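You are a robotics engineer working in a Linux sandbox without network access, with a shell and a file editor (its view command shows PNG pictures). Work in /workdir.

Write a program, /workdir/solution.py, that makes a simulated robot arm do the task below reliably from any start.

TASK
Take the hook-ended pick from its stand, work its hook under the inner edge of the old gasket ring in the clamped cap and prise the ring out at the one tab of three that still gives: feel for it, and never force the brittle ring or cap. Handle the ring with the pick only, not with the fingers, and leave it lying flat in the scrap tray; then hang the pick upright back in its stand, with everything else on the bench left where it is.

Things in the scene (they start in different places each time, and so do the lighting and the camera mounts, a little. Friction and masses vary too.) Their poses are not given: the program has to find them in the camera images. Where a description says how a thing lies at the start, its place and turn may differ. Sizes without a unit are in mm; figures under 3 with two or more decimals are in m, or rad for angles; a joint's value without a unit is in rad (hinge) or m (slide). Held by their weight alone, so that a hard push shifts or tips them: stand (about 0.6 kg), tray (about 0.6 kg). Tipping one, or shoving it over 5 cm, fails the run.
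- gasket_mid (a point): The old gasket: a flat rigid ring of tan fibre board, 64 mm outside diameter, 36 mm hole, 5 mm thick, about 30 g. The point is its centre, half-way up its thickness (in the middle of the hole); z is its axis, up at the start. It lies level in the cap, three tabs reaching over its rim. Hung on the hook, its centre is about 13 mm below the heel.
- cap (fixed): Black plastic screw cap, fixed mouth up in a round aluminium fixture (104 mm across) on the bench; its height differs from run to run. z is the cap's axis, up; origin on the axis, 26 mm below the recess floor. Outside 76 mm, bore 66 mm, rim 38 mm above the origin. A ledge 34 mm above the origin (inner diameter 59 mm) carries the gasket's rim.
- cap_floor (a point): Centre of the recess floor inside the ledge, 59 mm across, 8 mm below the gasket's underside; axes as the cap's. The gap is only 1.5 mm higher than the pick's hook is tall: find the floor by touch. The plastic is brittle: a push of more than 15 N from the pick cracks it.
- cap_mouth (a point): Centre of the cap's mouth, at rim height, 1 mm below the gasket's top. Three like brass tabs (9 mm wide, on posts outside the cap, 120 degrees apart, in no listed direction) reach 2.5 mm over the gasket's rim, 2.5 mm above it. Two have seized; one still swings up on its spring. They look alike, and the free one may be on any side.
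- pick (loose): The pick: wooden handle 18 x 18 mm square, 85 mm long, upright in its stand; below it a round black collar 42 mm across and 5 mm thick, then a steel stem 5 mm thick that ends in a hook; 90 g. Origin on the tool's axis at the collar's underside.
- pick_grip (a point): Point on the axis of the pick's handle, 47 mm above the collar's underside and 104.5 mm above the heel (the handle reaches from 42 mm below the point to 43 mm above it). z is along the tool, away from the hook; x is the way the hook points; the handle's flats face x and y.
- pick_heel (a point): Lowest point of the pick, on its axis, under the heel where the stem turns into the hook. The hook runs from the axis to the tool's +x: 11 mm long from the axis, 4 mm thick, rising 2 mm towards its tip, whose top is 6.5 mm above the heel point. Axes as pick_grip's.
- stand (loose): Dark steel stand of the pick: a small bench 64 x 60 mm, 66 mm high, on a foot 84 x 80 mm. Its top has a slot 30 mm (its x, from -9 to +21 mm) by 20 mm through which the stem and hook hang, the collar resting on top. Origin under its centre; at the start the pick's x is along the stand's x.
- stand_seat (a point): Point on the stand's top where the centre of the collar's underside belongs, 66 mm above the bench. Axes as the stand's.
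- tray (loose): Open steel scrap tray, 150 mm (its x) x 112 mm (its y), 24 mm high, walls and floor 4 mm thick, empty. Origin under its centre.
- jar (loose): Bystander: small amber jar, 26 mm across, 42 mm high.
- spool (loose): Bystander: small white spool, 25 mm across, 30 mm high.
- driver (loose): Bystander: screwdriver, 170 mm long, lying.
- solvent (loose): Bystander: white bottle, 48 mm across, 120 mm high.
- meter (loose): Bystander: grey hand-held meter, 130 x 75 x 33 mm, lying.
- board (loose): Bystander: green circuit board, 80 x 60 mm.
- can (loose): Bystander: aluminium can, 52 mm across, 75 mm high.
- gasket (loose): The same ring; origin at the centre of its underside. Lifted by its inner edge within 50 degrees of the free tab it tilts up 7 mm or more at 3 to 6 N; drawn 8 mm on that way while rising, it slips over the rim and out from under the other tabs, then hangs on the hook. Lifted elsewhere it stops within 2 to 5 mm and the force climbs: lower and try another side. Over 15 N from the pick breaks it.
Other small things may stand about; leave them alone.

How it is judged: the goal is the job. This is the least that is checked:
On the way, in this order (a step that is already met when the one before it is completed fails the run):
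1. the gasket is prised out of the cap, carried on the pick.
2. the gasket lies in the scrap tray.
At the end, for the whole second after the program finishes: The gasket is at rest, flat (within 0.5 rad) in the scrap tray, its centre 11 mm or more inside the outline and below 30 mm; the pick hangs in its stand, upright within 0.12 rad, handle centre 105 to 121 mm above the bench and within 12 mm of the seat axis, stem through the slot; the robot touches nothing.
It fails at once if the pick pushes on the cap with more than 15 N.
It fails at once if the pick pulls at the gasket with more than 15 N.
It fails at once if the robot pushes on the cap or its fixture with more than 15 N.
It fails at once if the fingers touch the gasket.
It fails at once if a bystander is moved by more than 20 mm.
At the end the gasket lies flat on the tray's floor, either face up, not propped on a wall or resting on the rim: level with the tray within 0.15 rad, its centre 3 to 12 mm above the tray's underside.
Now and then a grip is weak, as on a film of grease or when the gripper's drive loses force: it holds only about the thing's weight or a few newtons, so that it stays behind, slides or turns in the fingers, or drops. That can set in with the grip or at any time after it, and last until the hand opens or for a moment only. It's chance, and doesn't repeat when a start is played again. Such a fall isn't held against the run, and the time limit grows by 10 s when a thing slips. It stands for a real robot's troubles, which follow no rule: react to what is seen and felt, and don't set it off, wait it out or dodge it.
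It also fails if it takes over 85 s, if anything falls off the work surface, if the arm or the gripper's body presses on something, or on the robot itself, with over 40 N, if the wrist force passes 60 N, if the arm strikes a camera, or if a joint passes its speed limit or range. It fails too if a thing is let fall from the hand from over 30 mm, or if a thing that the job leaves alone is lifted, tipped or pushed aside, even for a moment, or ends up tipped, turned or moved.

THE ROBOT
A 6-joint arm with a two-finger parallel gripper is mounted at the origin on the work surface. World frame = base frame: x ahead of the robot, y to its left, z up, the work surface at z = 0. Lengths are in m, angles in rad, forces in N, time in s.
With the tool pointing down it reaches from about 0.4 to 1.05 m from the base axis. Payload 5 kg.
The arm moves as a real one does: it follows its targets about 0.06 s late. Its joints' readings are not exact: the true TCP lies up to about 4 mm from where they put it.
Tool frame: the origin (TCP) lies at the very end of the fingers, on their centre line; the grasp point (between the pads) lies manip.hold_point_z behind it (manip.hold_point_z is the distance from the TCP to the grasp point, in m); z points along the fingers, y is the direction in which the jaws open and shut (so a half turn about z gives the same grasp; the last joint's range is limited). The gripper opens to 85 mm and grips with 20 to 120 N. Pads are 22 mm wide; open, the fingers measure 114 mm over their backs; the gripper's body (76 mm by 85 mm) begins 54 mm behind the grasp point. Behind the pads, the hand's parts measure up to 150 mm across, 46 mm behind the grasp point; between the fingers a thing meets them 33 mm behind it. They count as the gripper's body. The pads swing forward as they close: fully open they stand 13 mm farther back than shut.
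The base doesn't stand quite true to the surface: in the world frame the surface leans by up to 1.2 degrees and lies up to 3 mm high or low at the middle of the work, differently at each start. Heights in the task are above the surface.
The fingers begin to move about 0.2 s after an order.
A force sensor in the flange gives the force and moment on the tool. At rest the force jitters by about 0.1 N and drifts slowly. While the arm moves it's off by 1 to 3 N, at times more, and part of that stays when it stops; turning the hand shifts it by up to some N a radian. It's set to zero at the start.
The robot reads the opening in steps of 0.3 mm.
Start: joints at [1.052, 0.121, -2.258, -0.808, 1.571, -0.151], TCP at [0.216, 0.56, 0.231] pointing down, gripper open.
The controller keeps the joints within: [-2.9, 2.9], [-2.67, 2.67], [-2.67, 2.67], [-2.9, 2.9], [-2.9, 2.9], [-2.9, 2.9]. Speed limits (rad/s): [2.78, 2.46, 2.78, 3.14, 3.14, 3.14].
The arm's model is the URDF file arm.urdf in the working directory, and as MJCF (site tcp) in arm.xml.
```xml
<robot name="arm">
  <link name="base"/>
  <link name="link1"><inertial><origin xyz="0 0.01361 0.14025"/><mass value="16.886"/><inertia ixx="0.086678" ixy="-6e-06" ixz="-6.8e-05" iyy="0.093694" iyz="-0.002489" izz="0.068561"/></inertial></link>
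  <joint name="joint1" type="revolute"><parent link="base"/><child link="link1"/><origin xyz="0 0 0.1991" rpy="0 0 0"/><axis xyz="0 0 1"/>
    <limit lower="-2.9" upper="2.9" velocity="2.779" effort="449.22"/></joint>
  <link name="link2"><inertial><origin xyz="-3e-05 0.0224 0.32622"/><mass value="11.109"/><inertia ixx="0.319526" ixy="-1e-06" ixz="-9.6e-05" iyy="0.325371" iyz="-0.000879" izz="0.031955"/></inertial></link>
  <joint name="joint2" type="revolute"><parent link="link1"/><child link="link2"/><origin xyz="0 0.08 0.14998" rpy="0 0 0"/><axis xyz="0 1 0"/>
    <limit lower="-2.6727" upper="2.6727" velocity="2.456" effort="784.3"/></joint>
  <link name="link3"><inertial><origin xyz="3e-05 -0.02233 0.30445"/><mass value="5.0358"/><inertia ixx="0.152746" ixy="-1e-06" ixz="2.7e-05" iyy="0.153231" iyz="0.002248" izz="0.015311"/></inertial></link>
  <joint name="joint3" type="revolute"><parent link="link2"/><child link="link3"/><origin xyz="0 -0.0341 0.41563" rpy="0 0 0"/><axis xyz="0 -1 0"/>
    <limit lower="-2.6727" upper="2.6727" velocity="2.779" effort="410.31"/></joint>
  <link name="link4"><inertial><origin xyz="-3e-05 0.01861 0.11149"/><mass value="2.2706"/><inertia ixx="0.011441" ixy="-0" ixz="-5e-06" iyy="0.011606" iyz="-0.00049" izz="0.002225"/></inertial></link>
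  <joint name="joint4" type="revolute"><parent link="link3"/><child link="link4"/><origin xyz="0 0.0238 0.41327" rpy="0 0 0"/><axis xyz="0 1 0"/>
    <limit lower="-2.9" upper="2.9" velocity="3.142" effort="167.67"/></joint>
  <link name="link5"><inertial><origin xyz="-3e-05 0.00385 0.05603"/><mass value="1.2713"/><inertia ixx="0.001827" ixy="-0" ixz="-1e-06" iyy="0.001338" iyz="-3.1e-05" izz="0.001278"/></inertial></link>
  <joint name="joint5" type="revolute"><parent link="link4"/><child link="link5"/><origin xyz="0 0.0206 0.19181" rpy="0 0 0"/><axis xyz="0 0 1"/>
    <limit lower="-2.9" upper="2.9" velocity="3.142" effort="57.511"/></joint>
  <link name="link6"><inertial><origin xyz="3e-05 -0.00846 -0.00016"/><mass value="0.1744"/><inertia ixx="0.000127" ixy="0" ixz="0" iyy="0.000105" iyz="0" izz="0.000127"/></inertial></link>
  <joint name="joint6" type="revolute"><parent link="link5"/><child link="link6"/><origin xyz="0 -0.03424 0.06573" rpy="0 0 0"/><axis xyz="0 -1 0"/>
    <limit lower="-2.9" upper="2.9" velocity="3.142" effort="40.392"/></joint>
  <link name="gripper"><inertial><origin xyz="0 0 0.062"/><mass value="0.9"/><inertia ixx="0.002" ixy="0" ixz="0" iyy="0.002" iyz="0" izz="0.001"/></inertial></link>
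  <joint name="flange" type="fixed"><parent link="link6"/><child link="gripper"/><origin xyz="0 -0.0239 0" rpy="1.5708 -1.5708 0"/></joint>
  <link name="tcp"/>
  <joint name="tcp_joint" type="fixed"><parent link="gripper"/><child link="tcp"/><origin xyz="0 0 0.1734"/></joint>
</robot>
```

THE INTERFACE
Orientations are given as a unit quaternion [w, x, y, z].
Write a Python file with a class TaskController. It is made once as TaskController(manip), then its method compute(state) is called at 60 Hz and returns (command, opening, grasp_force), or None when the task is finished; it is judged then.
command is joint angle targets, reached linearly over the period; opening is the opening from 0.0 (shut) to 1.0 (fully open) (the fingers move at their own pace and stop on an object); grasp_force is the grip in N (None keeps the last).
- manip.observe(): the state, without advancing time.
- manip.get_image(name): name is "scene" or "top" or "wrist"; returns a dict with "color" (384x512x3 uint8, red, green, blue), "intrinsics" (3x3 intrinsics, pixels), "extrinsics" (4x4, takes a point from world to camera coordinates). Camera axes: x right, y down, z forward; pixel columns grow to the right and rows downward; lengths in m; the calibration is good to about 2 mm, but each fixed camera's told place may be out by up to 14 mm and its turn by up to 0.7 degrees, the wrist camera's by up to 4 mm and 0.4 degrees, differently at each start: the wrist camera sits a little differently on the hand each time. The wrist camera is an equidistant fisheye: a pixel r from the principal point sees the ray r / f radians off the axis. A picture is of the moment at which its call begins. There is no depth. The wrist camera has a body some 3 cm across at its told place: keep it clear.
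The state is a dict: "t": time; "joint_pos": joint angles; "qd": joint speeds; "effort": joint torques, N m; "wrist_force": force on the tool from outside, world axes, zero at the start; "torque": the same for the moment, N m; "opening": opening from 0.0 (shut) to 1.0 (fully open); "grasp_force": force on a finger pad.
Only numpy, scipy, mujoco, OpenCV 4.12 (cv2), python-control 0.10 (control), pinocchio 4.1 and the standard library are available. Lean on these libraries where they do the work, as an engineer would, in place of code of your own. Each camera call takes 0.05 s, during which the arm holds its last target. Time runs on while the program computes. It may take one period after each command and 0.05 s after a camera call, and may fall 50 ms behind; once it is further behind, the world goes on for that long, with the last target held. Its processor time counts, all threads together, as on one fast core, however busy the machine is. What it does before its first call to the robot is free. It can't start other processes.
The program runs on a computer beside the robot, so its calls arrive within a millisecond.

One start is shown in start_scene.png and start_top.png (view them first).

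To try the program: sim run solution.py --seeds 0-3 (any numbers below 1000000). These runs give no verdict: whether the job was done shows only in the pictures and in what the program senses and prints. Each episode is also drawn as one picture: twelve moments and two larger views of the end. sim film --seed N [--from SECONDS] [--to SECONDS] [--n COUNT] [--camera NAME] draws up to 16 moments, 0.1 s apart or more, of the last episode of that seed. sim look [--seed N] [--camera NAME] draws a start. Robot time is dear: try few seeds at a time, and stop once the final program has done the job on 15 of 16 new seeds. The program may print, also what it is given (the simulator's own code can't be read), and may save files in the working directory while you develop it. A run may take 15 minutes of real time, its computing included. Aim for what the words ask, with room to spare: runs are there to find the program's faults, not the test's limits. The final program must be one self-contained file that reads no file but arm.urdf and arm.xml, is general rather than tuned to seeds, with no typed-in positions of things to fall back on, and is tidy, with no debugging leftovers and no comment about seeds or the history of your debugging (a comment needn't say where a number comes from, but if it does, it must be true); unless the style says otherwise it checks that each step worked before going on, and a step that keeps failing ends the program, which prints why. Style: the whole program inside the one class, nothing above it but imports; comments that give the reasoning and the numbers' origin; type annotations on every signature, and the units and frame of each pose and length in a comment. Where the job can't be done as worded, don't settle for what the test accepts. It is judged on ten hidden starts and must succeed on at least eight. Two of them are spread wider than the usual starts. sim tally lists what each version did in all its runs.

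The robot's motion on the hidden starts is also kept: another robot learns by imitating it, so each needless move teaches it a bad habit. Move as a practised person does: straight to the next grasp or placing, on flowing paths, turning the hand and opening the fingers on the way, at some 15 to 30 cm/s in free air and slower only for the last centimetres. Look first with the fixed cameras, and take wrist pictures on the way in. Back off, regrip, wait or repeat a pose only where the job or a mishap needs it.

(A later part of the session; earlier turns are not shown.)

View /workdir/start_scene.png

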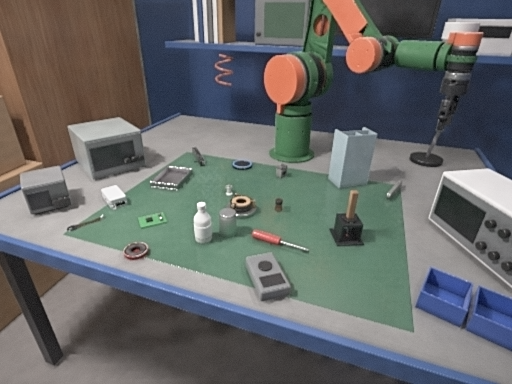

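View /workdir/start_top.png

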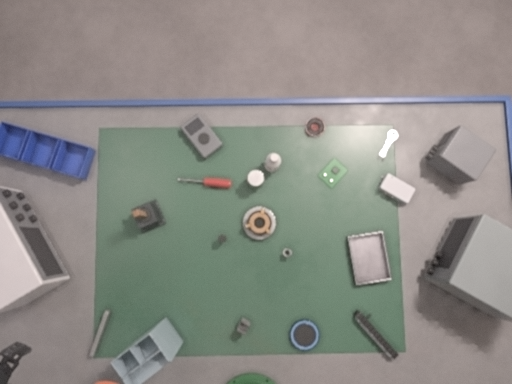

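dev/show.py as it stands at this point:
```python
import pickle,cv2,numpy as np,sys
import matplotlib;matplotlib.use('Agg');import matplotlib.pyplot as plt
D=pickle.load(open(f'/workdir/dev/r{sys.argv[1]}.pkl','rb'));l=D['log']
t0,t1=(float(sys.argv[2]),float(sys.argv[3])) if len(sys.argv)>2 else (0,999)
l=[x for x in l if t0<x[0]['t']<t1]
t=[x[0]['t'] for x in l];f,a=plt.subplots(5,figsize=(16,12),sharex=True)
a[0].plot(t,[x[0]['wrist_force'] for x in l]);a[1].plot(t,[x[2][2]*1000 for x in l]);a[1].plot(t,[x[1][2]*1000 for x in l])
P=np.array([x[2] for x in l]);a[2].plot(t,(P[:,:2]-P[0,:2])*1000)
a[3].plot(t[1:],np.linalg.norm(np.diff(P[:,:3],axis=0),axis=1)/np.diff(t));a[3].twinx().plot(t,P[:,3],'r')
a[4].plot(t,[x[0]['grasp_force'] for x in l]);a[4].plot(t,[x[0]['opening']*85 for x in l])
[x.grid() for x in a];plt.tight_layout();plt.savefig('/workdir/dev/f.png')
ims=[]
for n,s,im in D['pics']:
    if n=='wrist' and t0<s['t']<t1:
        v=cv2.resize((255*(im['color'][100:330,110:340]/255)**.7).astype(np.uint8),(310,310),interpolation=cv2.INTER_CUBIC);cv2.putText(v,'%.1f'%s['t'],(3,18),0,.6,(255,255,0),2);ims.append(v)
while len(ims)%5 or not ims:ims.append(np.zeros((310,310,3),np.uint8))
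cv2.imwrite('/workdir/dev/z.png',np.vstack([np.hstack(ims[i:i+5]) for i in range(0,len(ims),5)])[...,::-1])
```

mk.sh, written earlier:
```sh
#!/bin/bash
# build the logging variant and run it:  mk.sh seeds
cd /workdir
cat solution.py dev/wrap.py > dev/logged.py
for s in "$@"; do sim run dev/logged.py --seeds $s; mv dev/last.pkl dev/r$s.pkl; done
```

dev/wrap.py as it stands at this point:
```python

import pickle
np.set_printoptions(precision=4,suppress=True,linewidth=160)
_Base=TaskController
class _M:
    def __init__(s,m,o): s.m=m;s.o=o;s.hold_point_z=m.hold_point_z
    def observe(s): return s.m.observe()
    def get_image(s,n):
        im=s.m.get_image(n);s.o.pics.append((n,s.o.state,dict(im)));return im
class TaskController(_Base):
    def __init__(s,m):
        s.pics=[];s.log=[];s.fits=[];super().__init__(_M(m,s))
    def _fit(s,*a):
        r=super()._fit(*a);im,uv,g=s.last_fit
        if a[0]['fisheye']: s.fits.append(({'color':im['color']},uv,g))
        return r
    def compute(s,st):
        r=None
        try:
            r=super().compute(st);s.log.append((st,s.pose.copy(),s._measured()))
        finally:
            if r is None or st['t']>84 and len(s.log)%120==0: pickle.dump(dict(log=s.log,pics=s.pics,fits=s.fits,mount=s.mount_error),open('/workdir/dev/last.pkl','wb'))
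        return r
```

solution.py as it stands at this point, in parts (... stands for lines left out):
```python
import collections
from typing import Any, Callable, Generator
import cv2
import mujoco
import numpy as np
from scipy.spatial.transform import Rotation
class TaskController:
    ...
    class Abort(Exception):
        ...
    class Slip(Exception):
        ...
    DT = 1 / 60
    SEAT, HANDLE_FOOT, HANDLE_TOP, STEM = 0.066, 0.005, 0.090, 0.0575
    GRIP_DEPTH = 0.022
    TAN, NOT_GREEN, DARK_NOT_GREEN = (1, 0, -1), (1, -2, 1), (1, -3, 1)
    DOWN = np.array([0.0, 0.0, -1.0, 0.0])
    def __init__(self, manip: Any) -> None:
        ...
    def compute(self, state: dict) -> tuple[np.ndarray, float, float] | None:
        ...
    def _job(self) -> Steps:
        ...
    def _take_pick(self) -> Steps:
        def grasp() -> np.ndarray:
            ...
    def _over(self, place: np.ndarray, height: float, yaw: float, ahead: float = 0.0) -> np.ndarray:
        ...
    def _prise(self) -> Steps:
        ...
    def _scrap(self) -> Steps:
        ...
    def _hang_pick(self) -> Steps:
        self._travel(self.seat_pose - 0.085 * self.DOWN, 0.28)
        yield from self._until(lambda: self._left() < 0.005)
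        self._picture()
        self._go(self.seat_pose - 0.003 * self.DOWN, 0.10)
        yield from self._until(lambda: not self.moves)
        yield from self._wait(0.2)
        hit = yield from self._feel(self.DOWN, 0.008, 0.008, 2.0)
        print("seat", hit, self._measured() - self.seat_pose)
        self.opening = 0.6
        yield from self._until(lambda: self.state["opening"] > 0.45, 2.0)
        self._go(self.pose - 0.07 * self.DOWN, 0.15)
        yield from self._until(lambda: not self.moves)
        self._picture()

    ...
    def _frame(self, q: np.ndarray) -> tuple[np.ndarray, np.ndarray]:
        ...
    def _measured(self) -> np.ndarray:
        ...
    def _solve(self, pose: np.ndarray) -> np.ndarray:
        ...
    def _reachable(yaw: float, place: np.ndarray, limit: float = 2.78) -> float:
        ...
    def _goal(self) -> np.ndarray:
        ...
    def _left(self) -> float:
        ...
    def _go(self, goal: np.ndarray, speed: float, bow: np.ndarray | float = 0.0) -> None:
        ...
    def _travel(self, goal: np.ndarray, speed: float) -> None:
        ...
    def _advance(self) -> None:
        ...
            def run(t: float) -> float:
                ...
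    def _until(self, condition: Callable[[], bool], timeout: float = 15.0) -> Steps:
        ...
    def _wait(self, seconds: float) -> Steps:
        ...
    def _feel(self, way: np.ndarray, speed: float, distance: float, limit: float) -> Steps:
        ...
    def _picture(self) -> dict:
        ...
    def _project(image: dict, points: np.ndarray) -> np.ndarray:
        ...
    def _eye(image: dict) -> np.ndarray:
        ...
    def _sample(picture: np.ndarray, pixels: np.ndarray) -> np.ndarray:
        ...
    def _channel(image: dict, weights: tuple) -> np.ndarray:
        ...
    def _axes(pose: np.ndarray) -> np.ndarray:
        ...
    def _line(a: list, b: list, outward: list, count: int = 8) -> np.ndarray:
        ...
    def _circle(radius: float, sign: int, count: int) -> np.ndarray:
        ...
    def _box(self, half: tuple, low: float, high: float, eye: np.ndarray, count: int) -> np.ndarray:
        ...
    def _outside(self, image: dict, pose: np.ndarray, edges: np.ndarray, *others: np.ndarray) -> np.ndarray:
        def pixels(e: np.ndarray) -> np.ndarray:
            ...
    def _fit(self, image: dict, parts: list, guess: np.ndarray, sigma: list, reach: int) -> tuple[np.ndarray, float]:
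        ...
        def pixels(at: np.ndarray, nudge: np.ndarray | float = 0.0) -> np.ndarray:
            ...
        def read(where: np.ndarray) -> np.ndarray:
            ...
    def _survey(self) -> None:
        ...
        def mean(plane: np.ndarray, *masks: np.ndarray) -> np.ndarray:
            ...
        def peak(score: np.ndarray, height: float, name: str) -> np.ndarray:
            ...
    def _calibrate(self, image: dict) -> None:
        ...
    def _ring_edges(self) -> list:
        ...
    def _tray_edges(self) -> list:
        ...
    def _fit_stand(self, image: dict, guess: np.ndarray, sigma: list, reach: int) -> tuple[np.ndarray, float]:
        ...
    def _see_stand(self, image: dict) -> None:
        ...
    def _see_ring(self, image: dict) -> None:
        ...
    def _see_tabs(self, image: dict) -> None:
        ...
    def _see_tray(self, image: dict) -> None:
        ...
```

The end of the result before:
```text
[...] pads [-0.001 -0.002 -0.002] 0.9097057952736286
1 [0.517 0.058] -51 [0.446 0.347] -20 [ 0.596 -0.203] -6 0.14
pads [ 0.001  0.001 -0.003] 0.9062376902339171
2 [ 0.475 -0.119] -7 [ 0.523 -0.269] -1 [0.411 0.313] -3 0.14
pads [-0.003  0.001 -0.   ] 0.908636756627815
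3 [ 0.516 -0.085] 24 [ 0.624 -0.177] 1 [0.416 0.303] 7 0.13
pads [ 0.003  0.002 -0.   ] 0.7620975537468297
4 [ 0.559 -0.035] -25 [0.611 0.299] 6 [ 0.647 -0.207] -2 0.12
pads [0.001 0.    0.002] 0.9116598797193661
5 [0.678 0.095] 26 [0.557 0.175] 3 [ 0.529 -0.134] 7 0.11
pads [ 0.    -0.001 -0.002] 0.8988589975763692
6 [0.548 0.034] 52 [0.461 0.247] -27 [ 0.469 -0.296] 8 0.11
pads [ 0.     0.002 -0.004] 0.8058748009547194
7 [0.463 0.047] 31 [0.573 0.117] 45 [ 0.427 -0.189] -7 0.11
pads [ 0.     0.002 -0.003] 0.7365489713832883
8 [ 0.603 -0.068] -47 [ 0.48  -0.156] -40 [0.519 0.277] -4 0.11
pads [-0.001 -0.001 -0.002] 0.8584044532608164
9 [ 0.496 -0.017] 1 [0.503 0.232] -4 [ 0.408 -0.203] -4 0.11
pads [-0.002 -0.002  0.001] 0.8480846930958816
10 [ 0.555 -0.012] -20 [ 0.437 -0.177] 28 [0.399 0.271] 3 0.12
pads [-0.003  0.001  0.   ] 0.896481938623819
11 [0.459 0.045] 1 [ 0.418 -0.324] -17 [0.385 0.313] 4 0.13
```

```bash
cd /workdir; dev/mk.sh 0; python dev/show.py 0
```

View /workdir/dev/z.png

View /workdir/dev/f.png

```text
seed 0: stopped at 32.02 s: the force at the wrist passed 60 N (32.02 s, 0.05 s of it while the program computed)
  peaks (forces smoothed over 0.04 s; joint_speed as a share of its limit): {'wrist_N': 63.71, 'joint_speed': 0.27}
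  printed:
    pads [-0.0023  0.0015 -0.0024] 0.8403036312017552
    stand [ 0.4186 -0.3173  0.      0.0626] [ 0.4133 -0.3175 -0.006   0.0744  0.016   0.0079] 0.9446429680240817
    stand [ 0.4133 -0.3175 -0.006   0.0744] [ 0.4129 -0.3173 -0.0077  0.0699  0.0189  0.0064] 0.9488372655927284
    ring [ 0.5482 -0.0188  0.045 ] [ 0.5379 -0.0208  0.0335] 0.8492999949601435
    ring [ 0.5379 -0.0208  0.0335] [ 0.5381 -0.0211  0.0333] 0.6768666100382253
    floor True -0.009207173756420148 0.0
    edge True 0.018476548375431237
    lift False 0.010512700349427695
    draw False
    tray [0.6255 0.2107 0.0003 0.087 ] [ 0.6128  0.2089  0.0023  0.1077  0.0001 -0.0001] 0.9536059325053979
    tray True 0.0011167692441844943
seed 0 drawn, picture: /workdir/pics/film_24_0.png
1 run
mv: cannot stat 'dev/last.pkl': No such file or directory
Traceback (most recent call last):
  File "/workdir/dev/show.py", line 3, in <module>
    D=pickle.load(open(f'/workdir/dev/r{sys.argv[1]}.pkl','rb'));l=D['log']
                  ~~~~^^^^^^^^^^^^^^^^^^^^^^^^^^^^^^^^^^^^^^^^^
FileNotFoundError: [Errno 2] No such file or directory: '/workdir/dev/r0.pkl'
```

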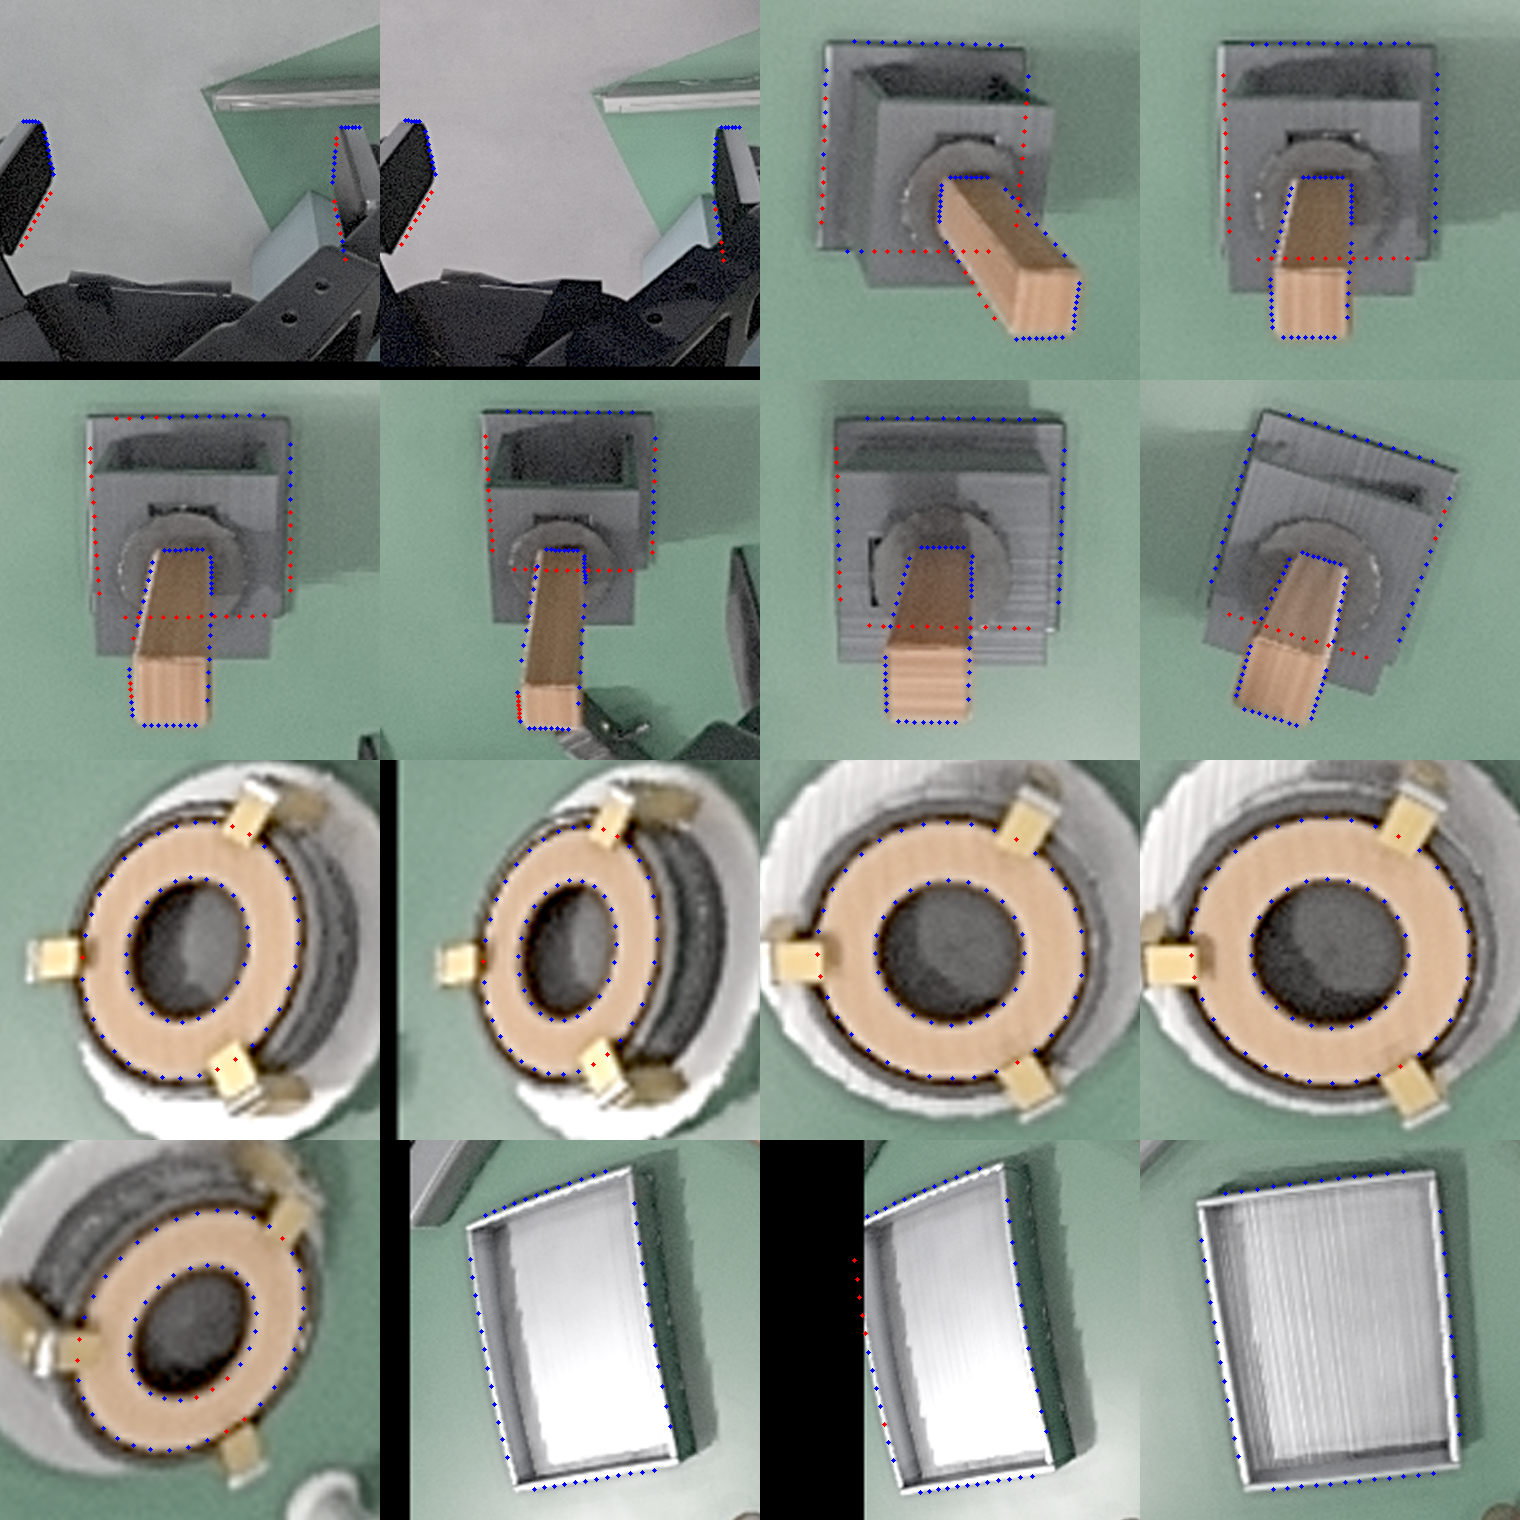

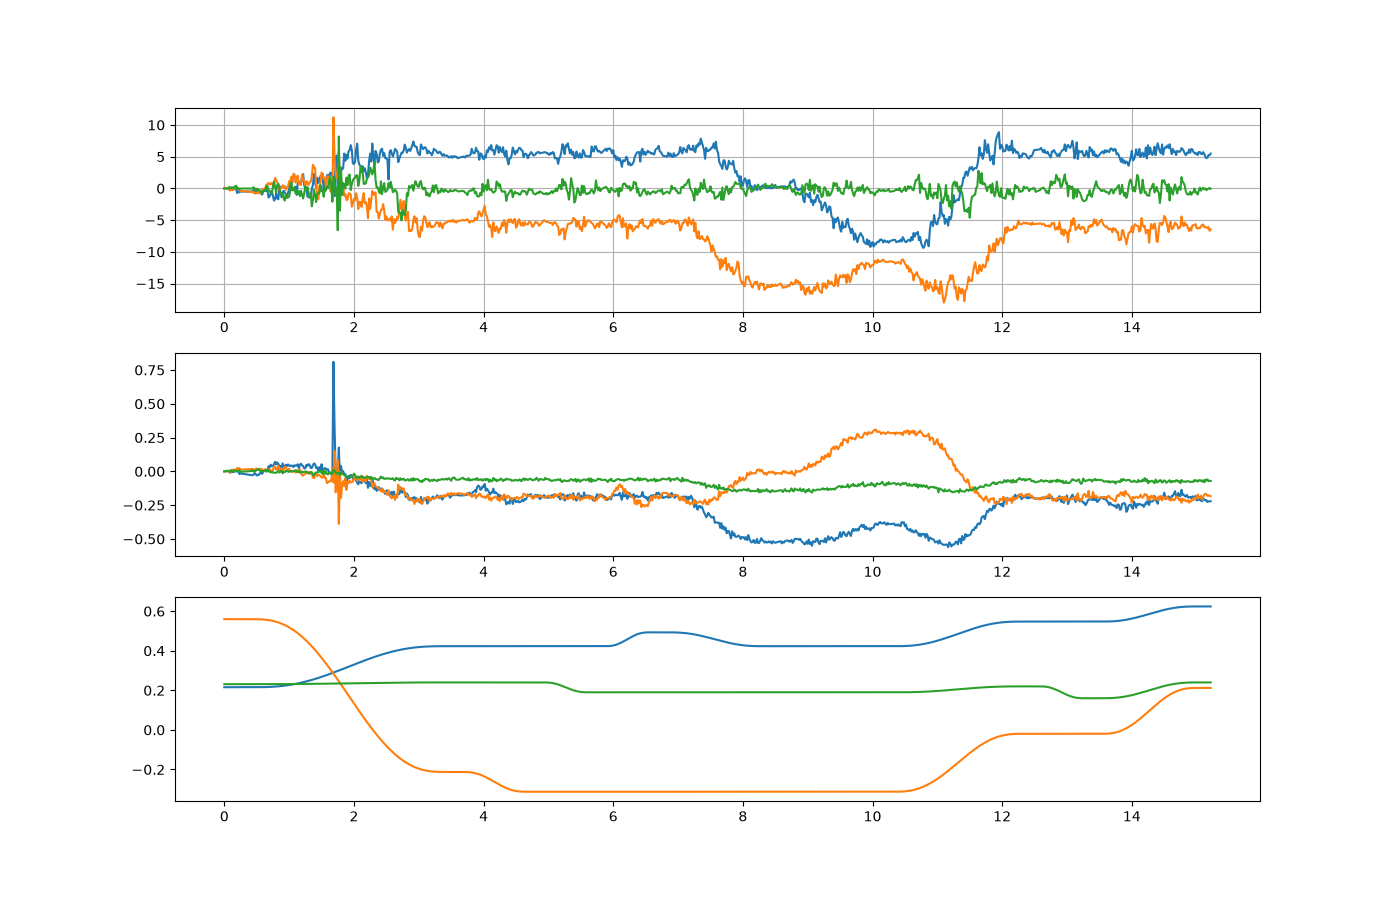

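View /workdir/pics/film_24_0.png

```bash
cd /workdir; sim film --seed 0 --from 5 --to 32 --n 16 --camera wrist
```

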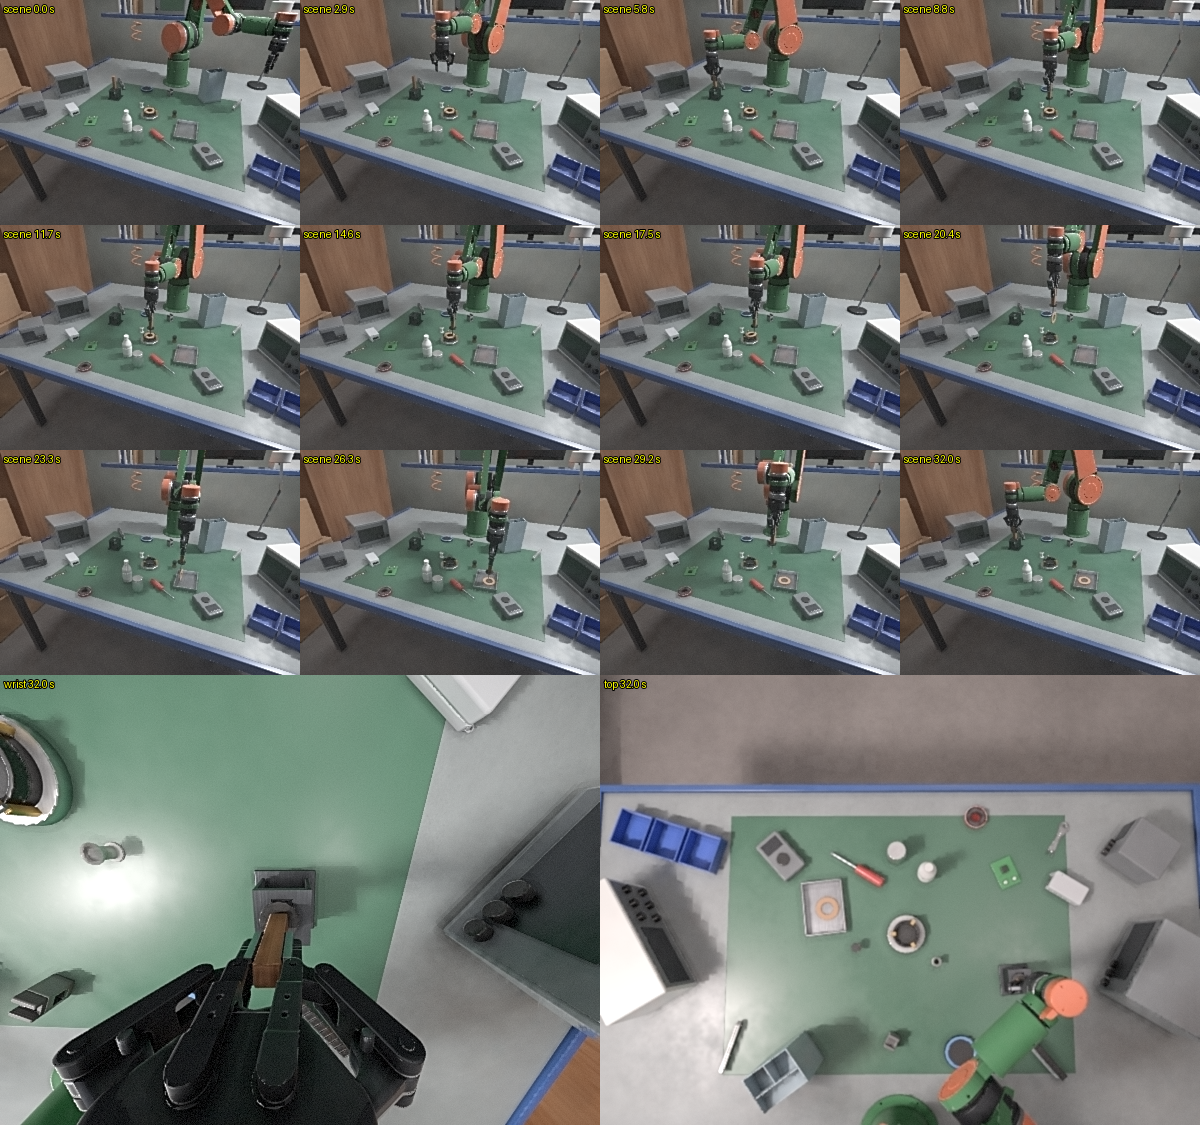

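```text
picture: /workdir/pics/part_1_0.png
```

View /workdir/pics/part_1_0.png

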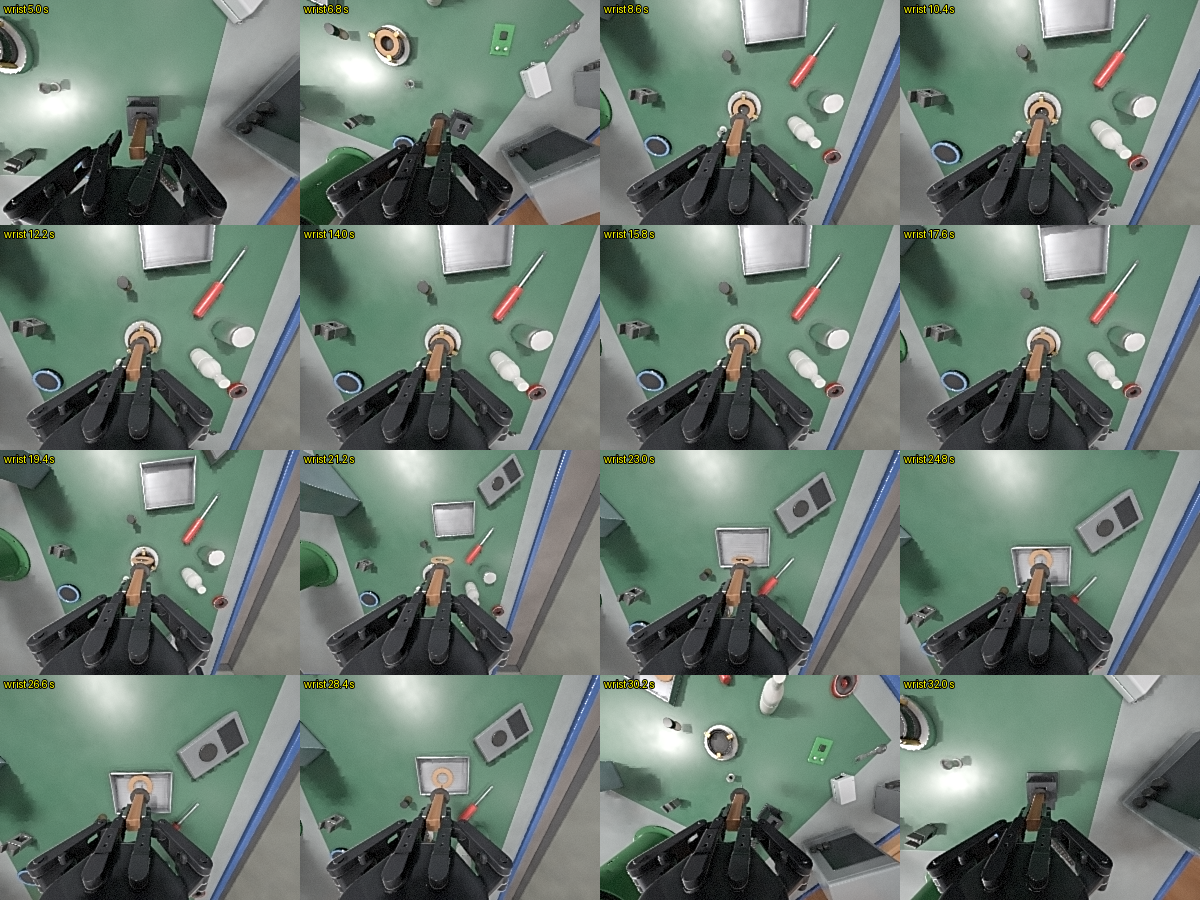

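```bash
cd /workdir; cat > dev/wrap.py <<'E'

import pickle
np.set_printoptions(precision=4,suppress=True,linewidth=160)
_Base=TaskController
class _M:
    def __init__(s,m,o): s.m=m;s.o=o;s.hold_point_z=m.hold_point_z
    def observe(s): return s.m.observe()
    def get_image(s,n):
        im=s.m.get_image(n);s.o.put('pics',(n,s.o.state,dict(im)));return im
class TaskController(_Base):
    def __init__(s,m):
        s.f=open('/workdir/dev/last.pkl','wb');super().__init__(_M(m,s))
    def put(s,k,v): pickle.dump((k,v),s.f);s.f.flush()
    def compute(s,st):
        r=super().compute(st);s.put('log',(st,s.pose.copy(),s._measured()))
        return r
E
cat > dev/ld.py <<'E'
import pickle,collections
def load(s):
    D=collections.defaultdict(list);f=open(f'/workdir/dev/r{s}.pkl','rb')
    while 1:
        try:k,v=pickle.load(f)
        except Exception:return D
        D[k].append(v)
E
sed -i "s|^D=pickle.load.*|from ld import load;D=load(sys.argv[1]);l=D['log']|" dev/show.py
sed -i 's/self._go(self.seat_pose - 0.003 \* self.DOWN, 0.10)/self._go(self.seat_pose - 0.010 * self.DOWN, 0.10)/; s/self._feel(self.DOWN, 0.008, 0.008, 2.0)/self._feel(self.DOWN, 0.008, 0.016, 2.0)/' solution.py
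dev/mk.sh 0; python dev/show.py 0
```

View /workdir/dev/z.png

View /workdir/dev/f.png

```text
seed 0: ran (35.52 s, 0.07 s of it while the program computed)
  peaks (forces smoothed over 0.04 s; joint_speed as a share of its limit): {'wrist_N': 17.68, 'joint_speed': 0.27}
  printed:
    pads [-0.0023  0.0015 -0.0024] 0.8403036312017552
    stand [ 0.4186 -0.3173  0.      0.0626] [ 0.413  -0.3175 -0.0066  0.0728  0.0162  0.0079] 0.9546253648405657
    stand [ 0.413  -0.3175 -0.0066  0.0728] [ 0.413  -0.3173 -0.0075  0.0733  0.0195  0.0067] 0.9476678345603984
    ring [ 0.5482 -0.0188  0.045 ] [ 0.5379 -0.0208  0.0337] 0.8595326393517058
    ring [ 0.5379 -0.0208  0.0337] [ 0.5381 -0.0211  0.0338] 0.6730025046040617
    floor True -0.00914454411640385 0.0
    edge True 0.018359729957527174
    lift False 0.010456706629258933
    draw False
    tray [0.6255 0.2107 0.0003 0.087 ] [ 0.6128  0.2088  0.0025  0.1077 -0.     -0.0001] 0.9485953922308804
    tray True 0.0015060765027022425
    seat True [-0.0001  0.0001  0.0032 -0.    ]
seed 0 drawn, picture: /workdir/pics/film_25_0.png
1 run
```

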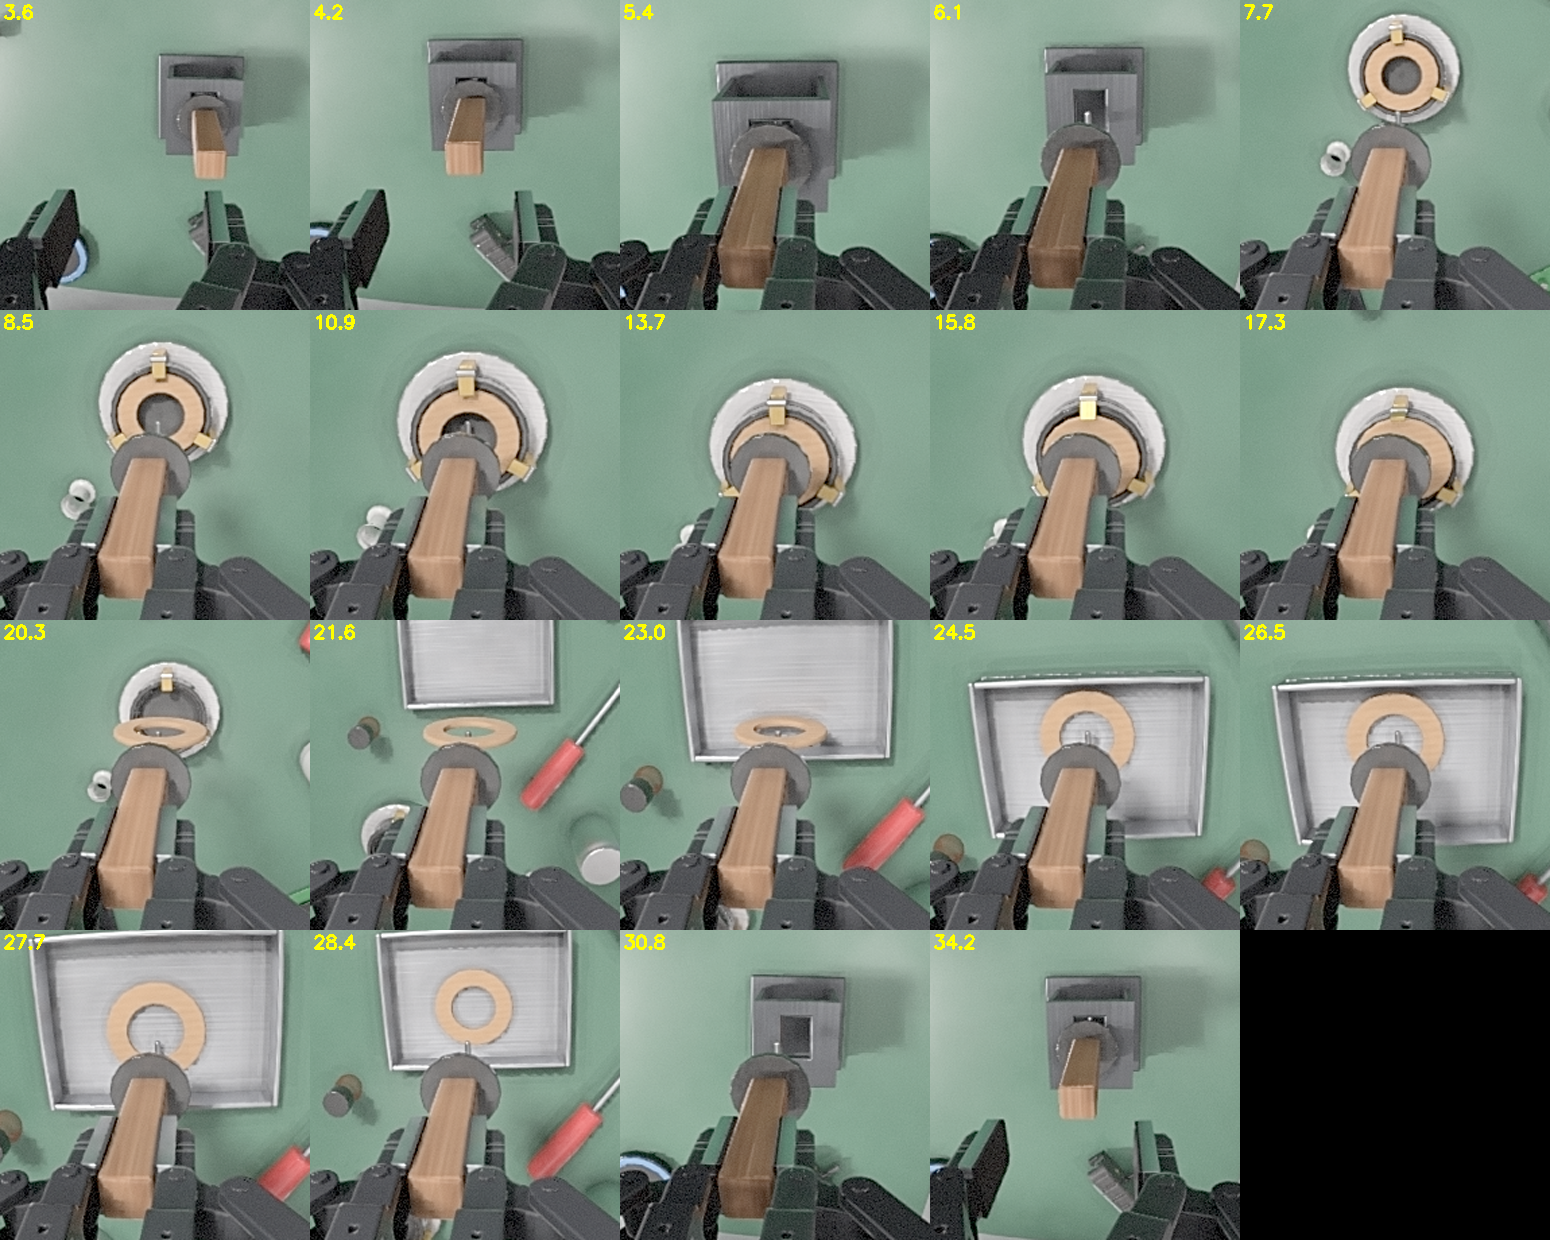

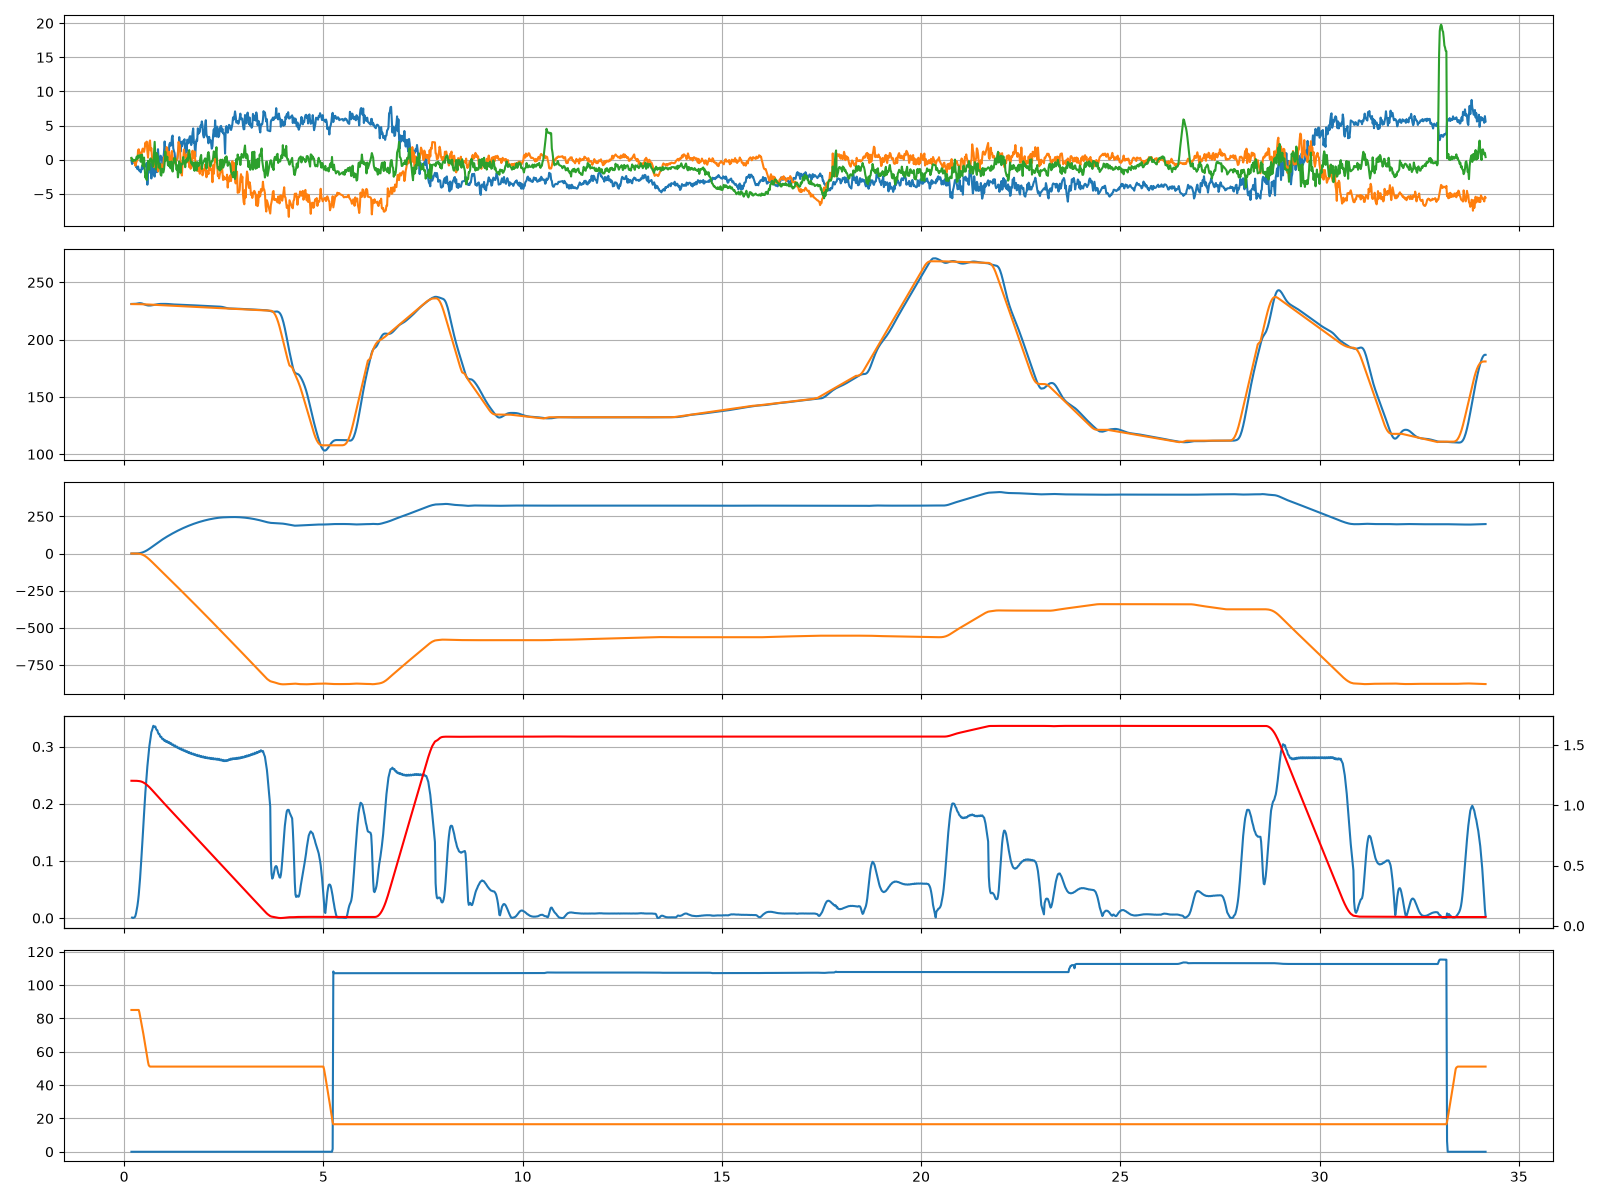

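```bash
cd /workdir; cat > dev/tr.py <<'E'
import sys,numpy as np
import matplotlib;matplotlib.use('Agg');import matplotlib.pyplot as plt
from ld import load
l=load(sys.argv[1])['log'];W=[tuple(map(float,a.split(':'))) for a in sys.argv[2:]]
t=np.array([x[0]['t'] for x in l]);C=np.array([x[1] for x in l]);M=np.array([x[2] for x in l]);F=np.array([x[0]['wrist_force'] for x in l])
f,a=plt.subplots(3,len(W),figsize=(18,12),squeeze=False)
for i,(t0,t1) in enumerate(W):
    k=(t>t0)&(t<t1);o=C[k][-1]
    a[0,i].plot(t[k],(C[k,2]-o[2])*1e3,'--');a[0,i].plot(t[k],(M[k,2]-o[2])*1e3)
    for j,c in enumerate('rg'):a[1,i].plot(t[k],(C[k,j]-o[j])*1e3,c+'--');a[1,i].plot(t[k],(M[k,j]-o[j])*1e3,c)
    for j,c in enumerate('rgb'):a[2,i].plot(t[k],F[k,j]-F[k,j][:6].mean(),c)
[x.grid() for x in a.flat];plt.tight_layout();plt.savefig('/workdir/dev/f.png',dpi=90)
E
python dev/tr.py 0 4.7:5.8 9.1:11.3 13:18.3 31.6:33.5
```

View /workdir/dev/f.png

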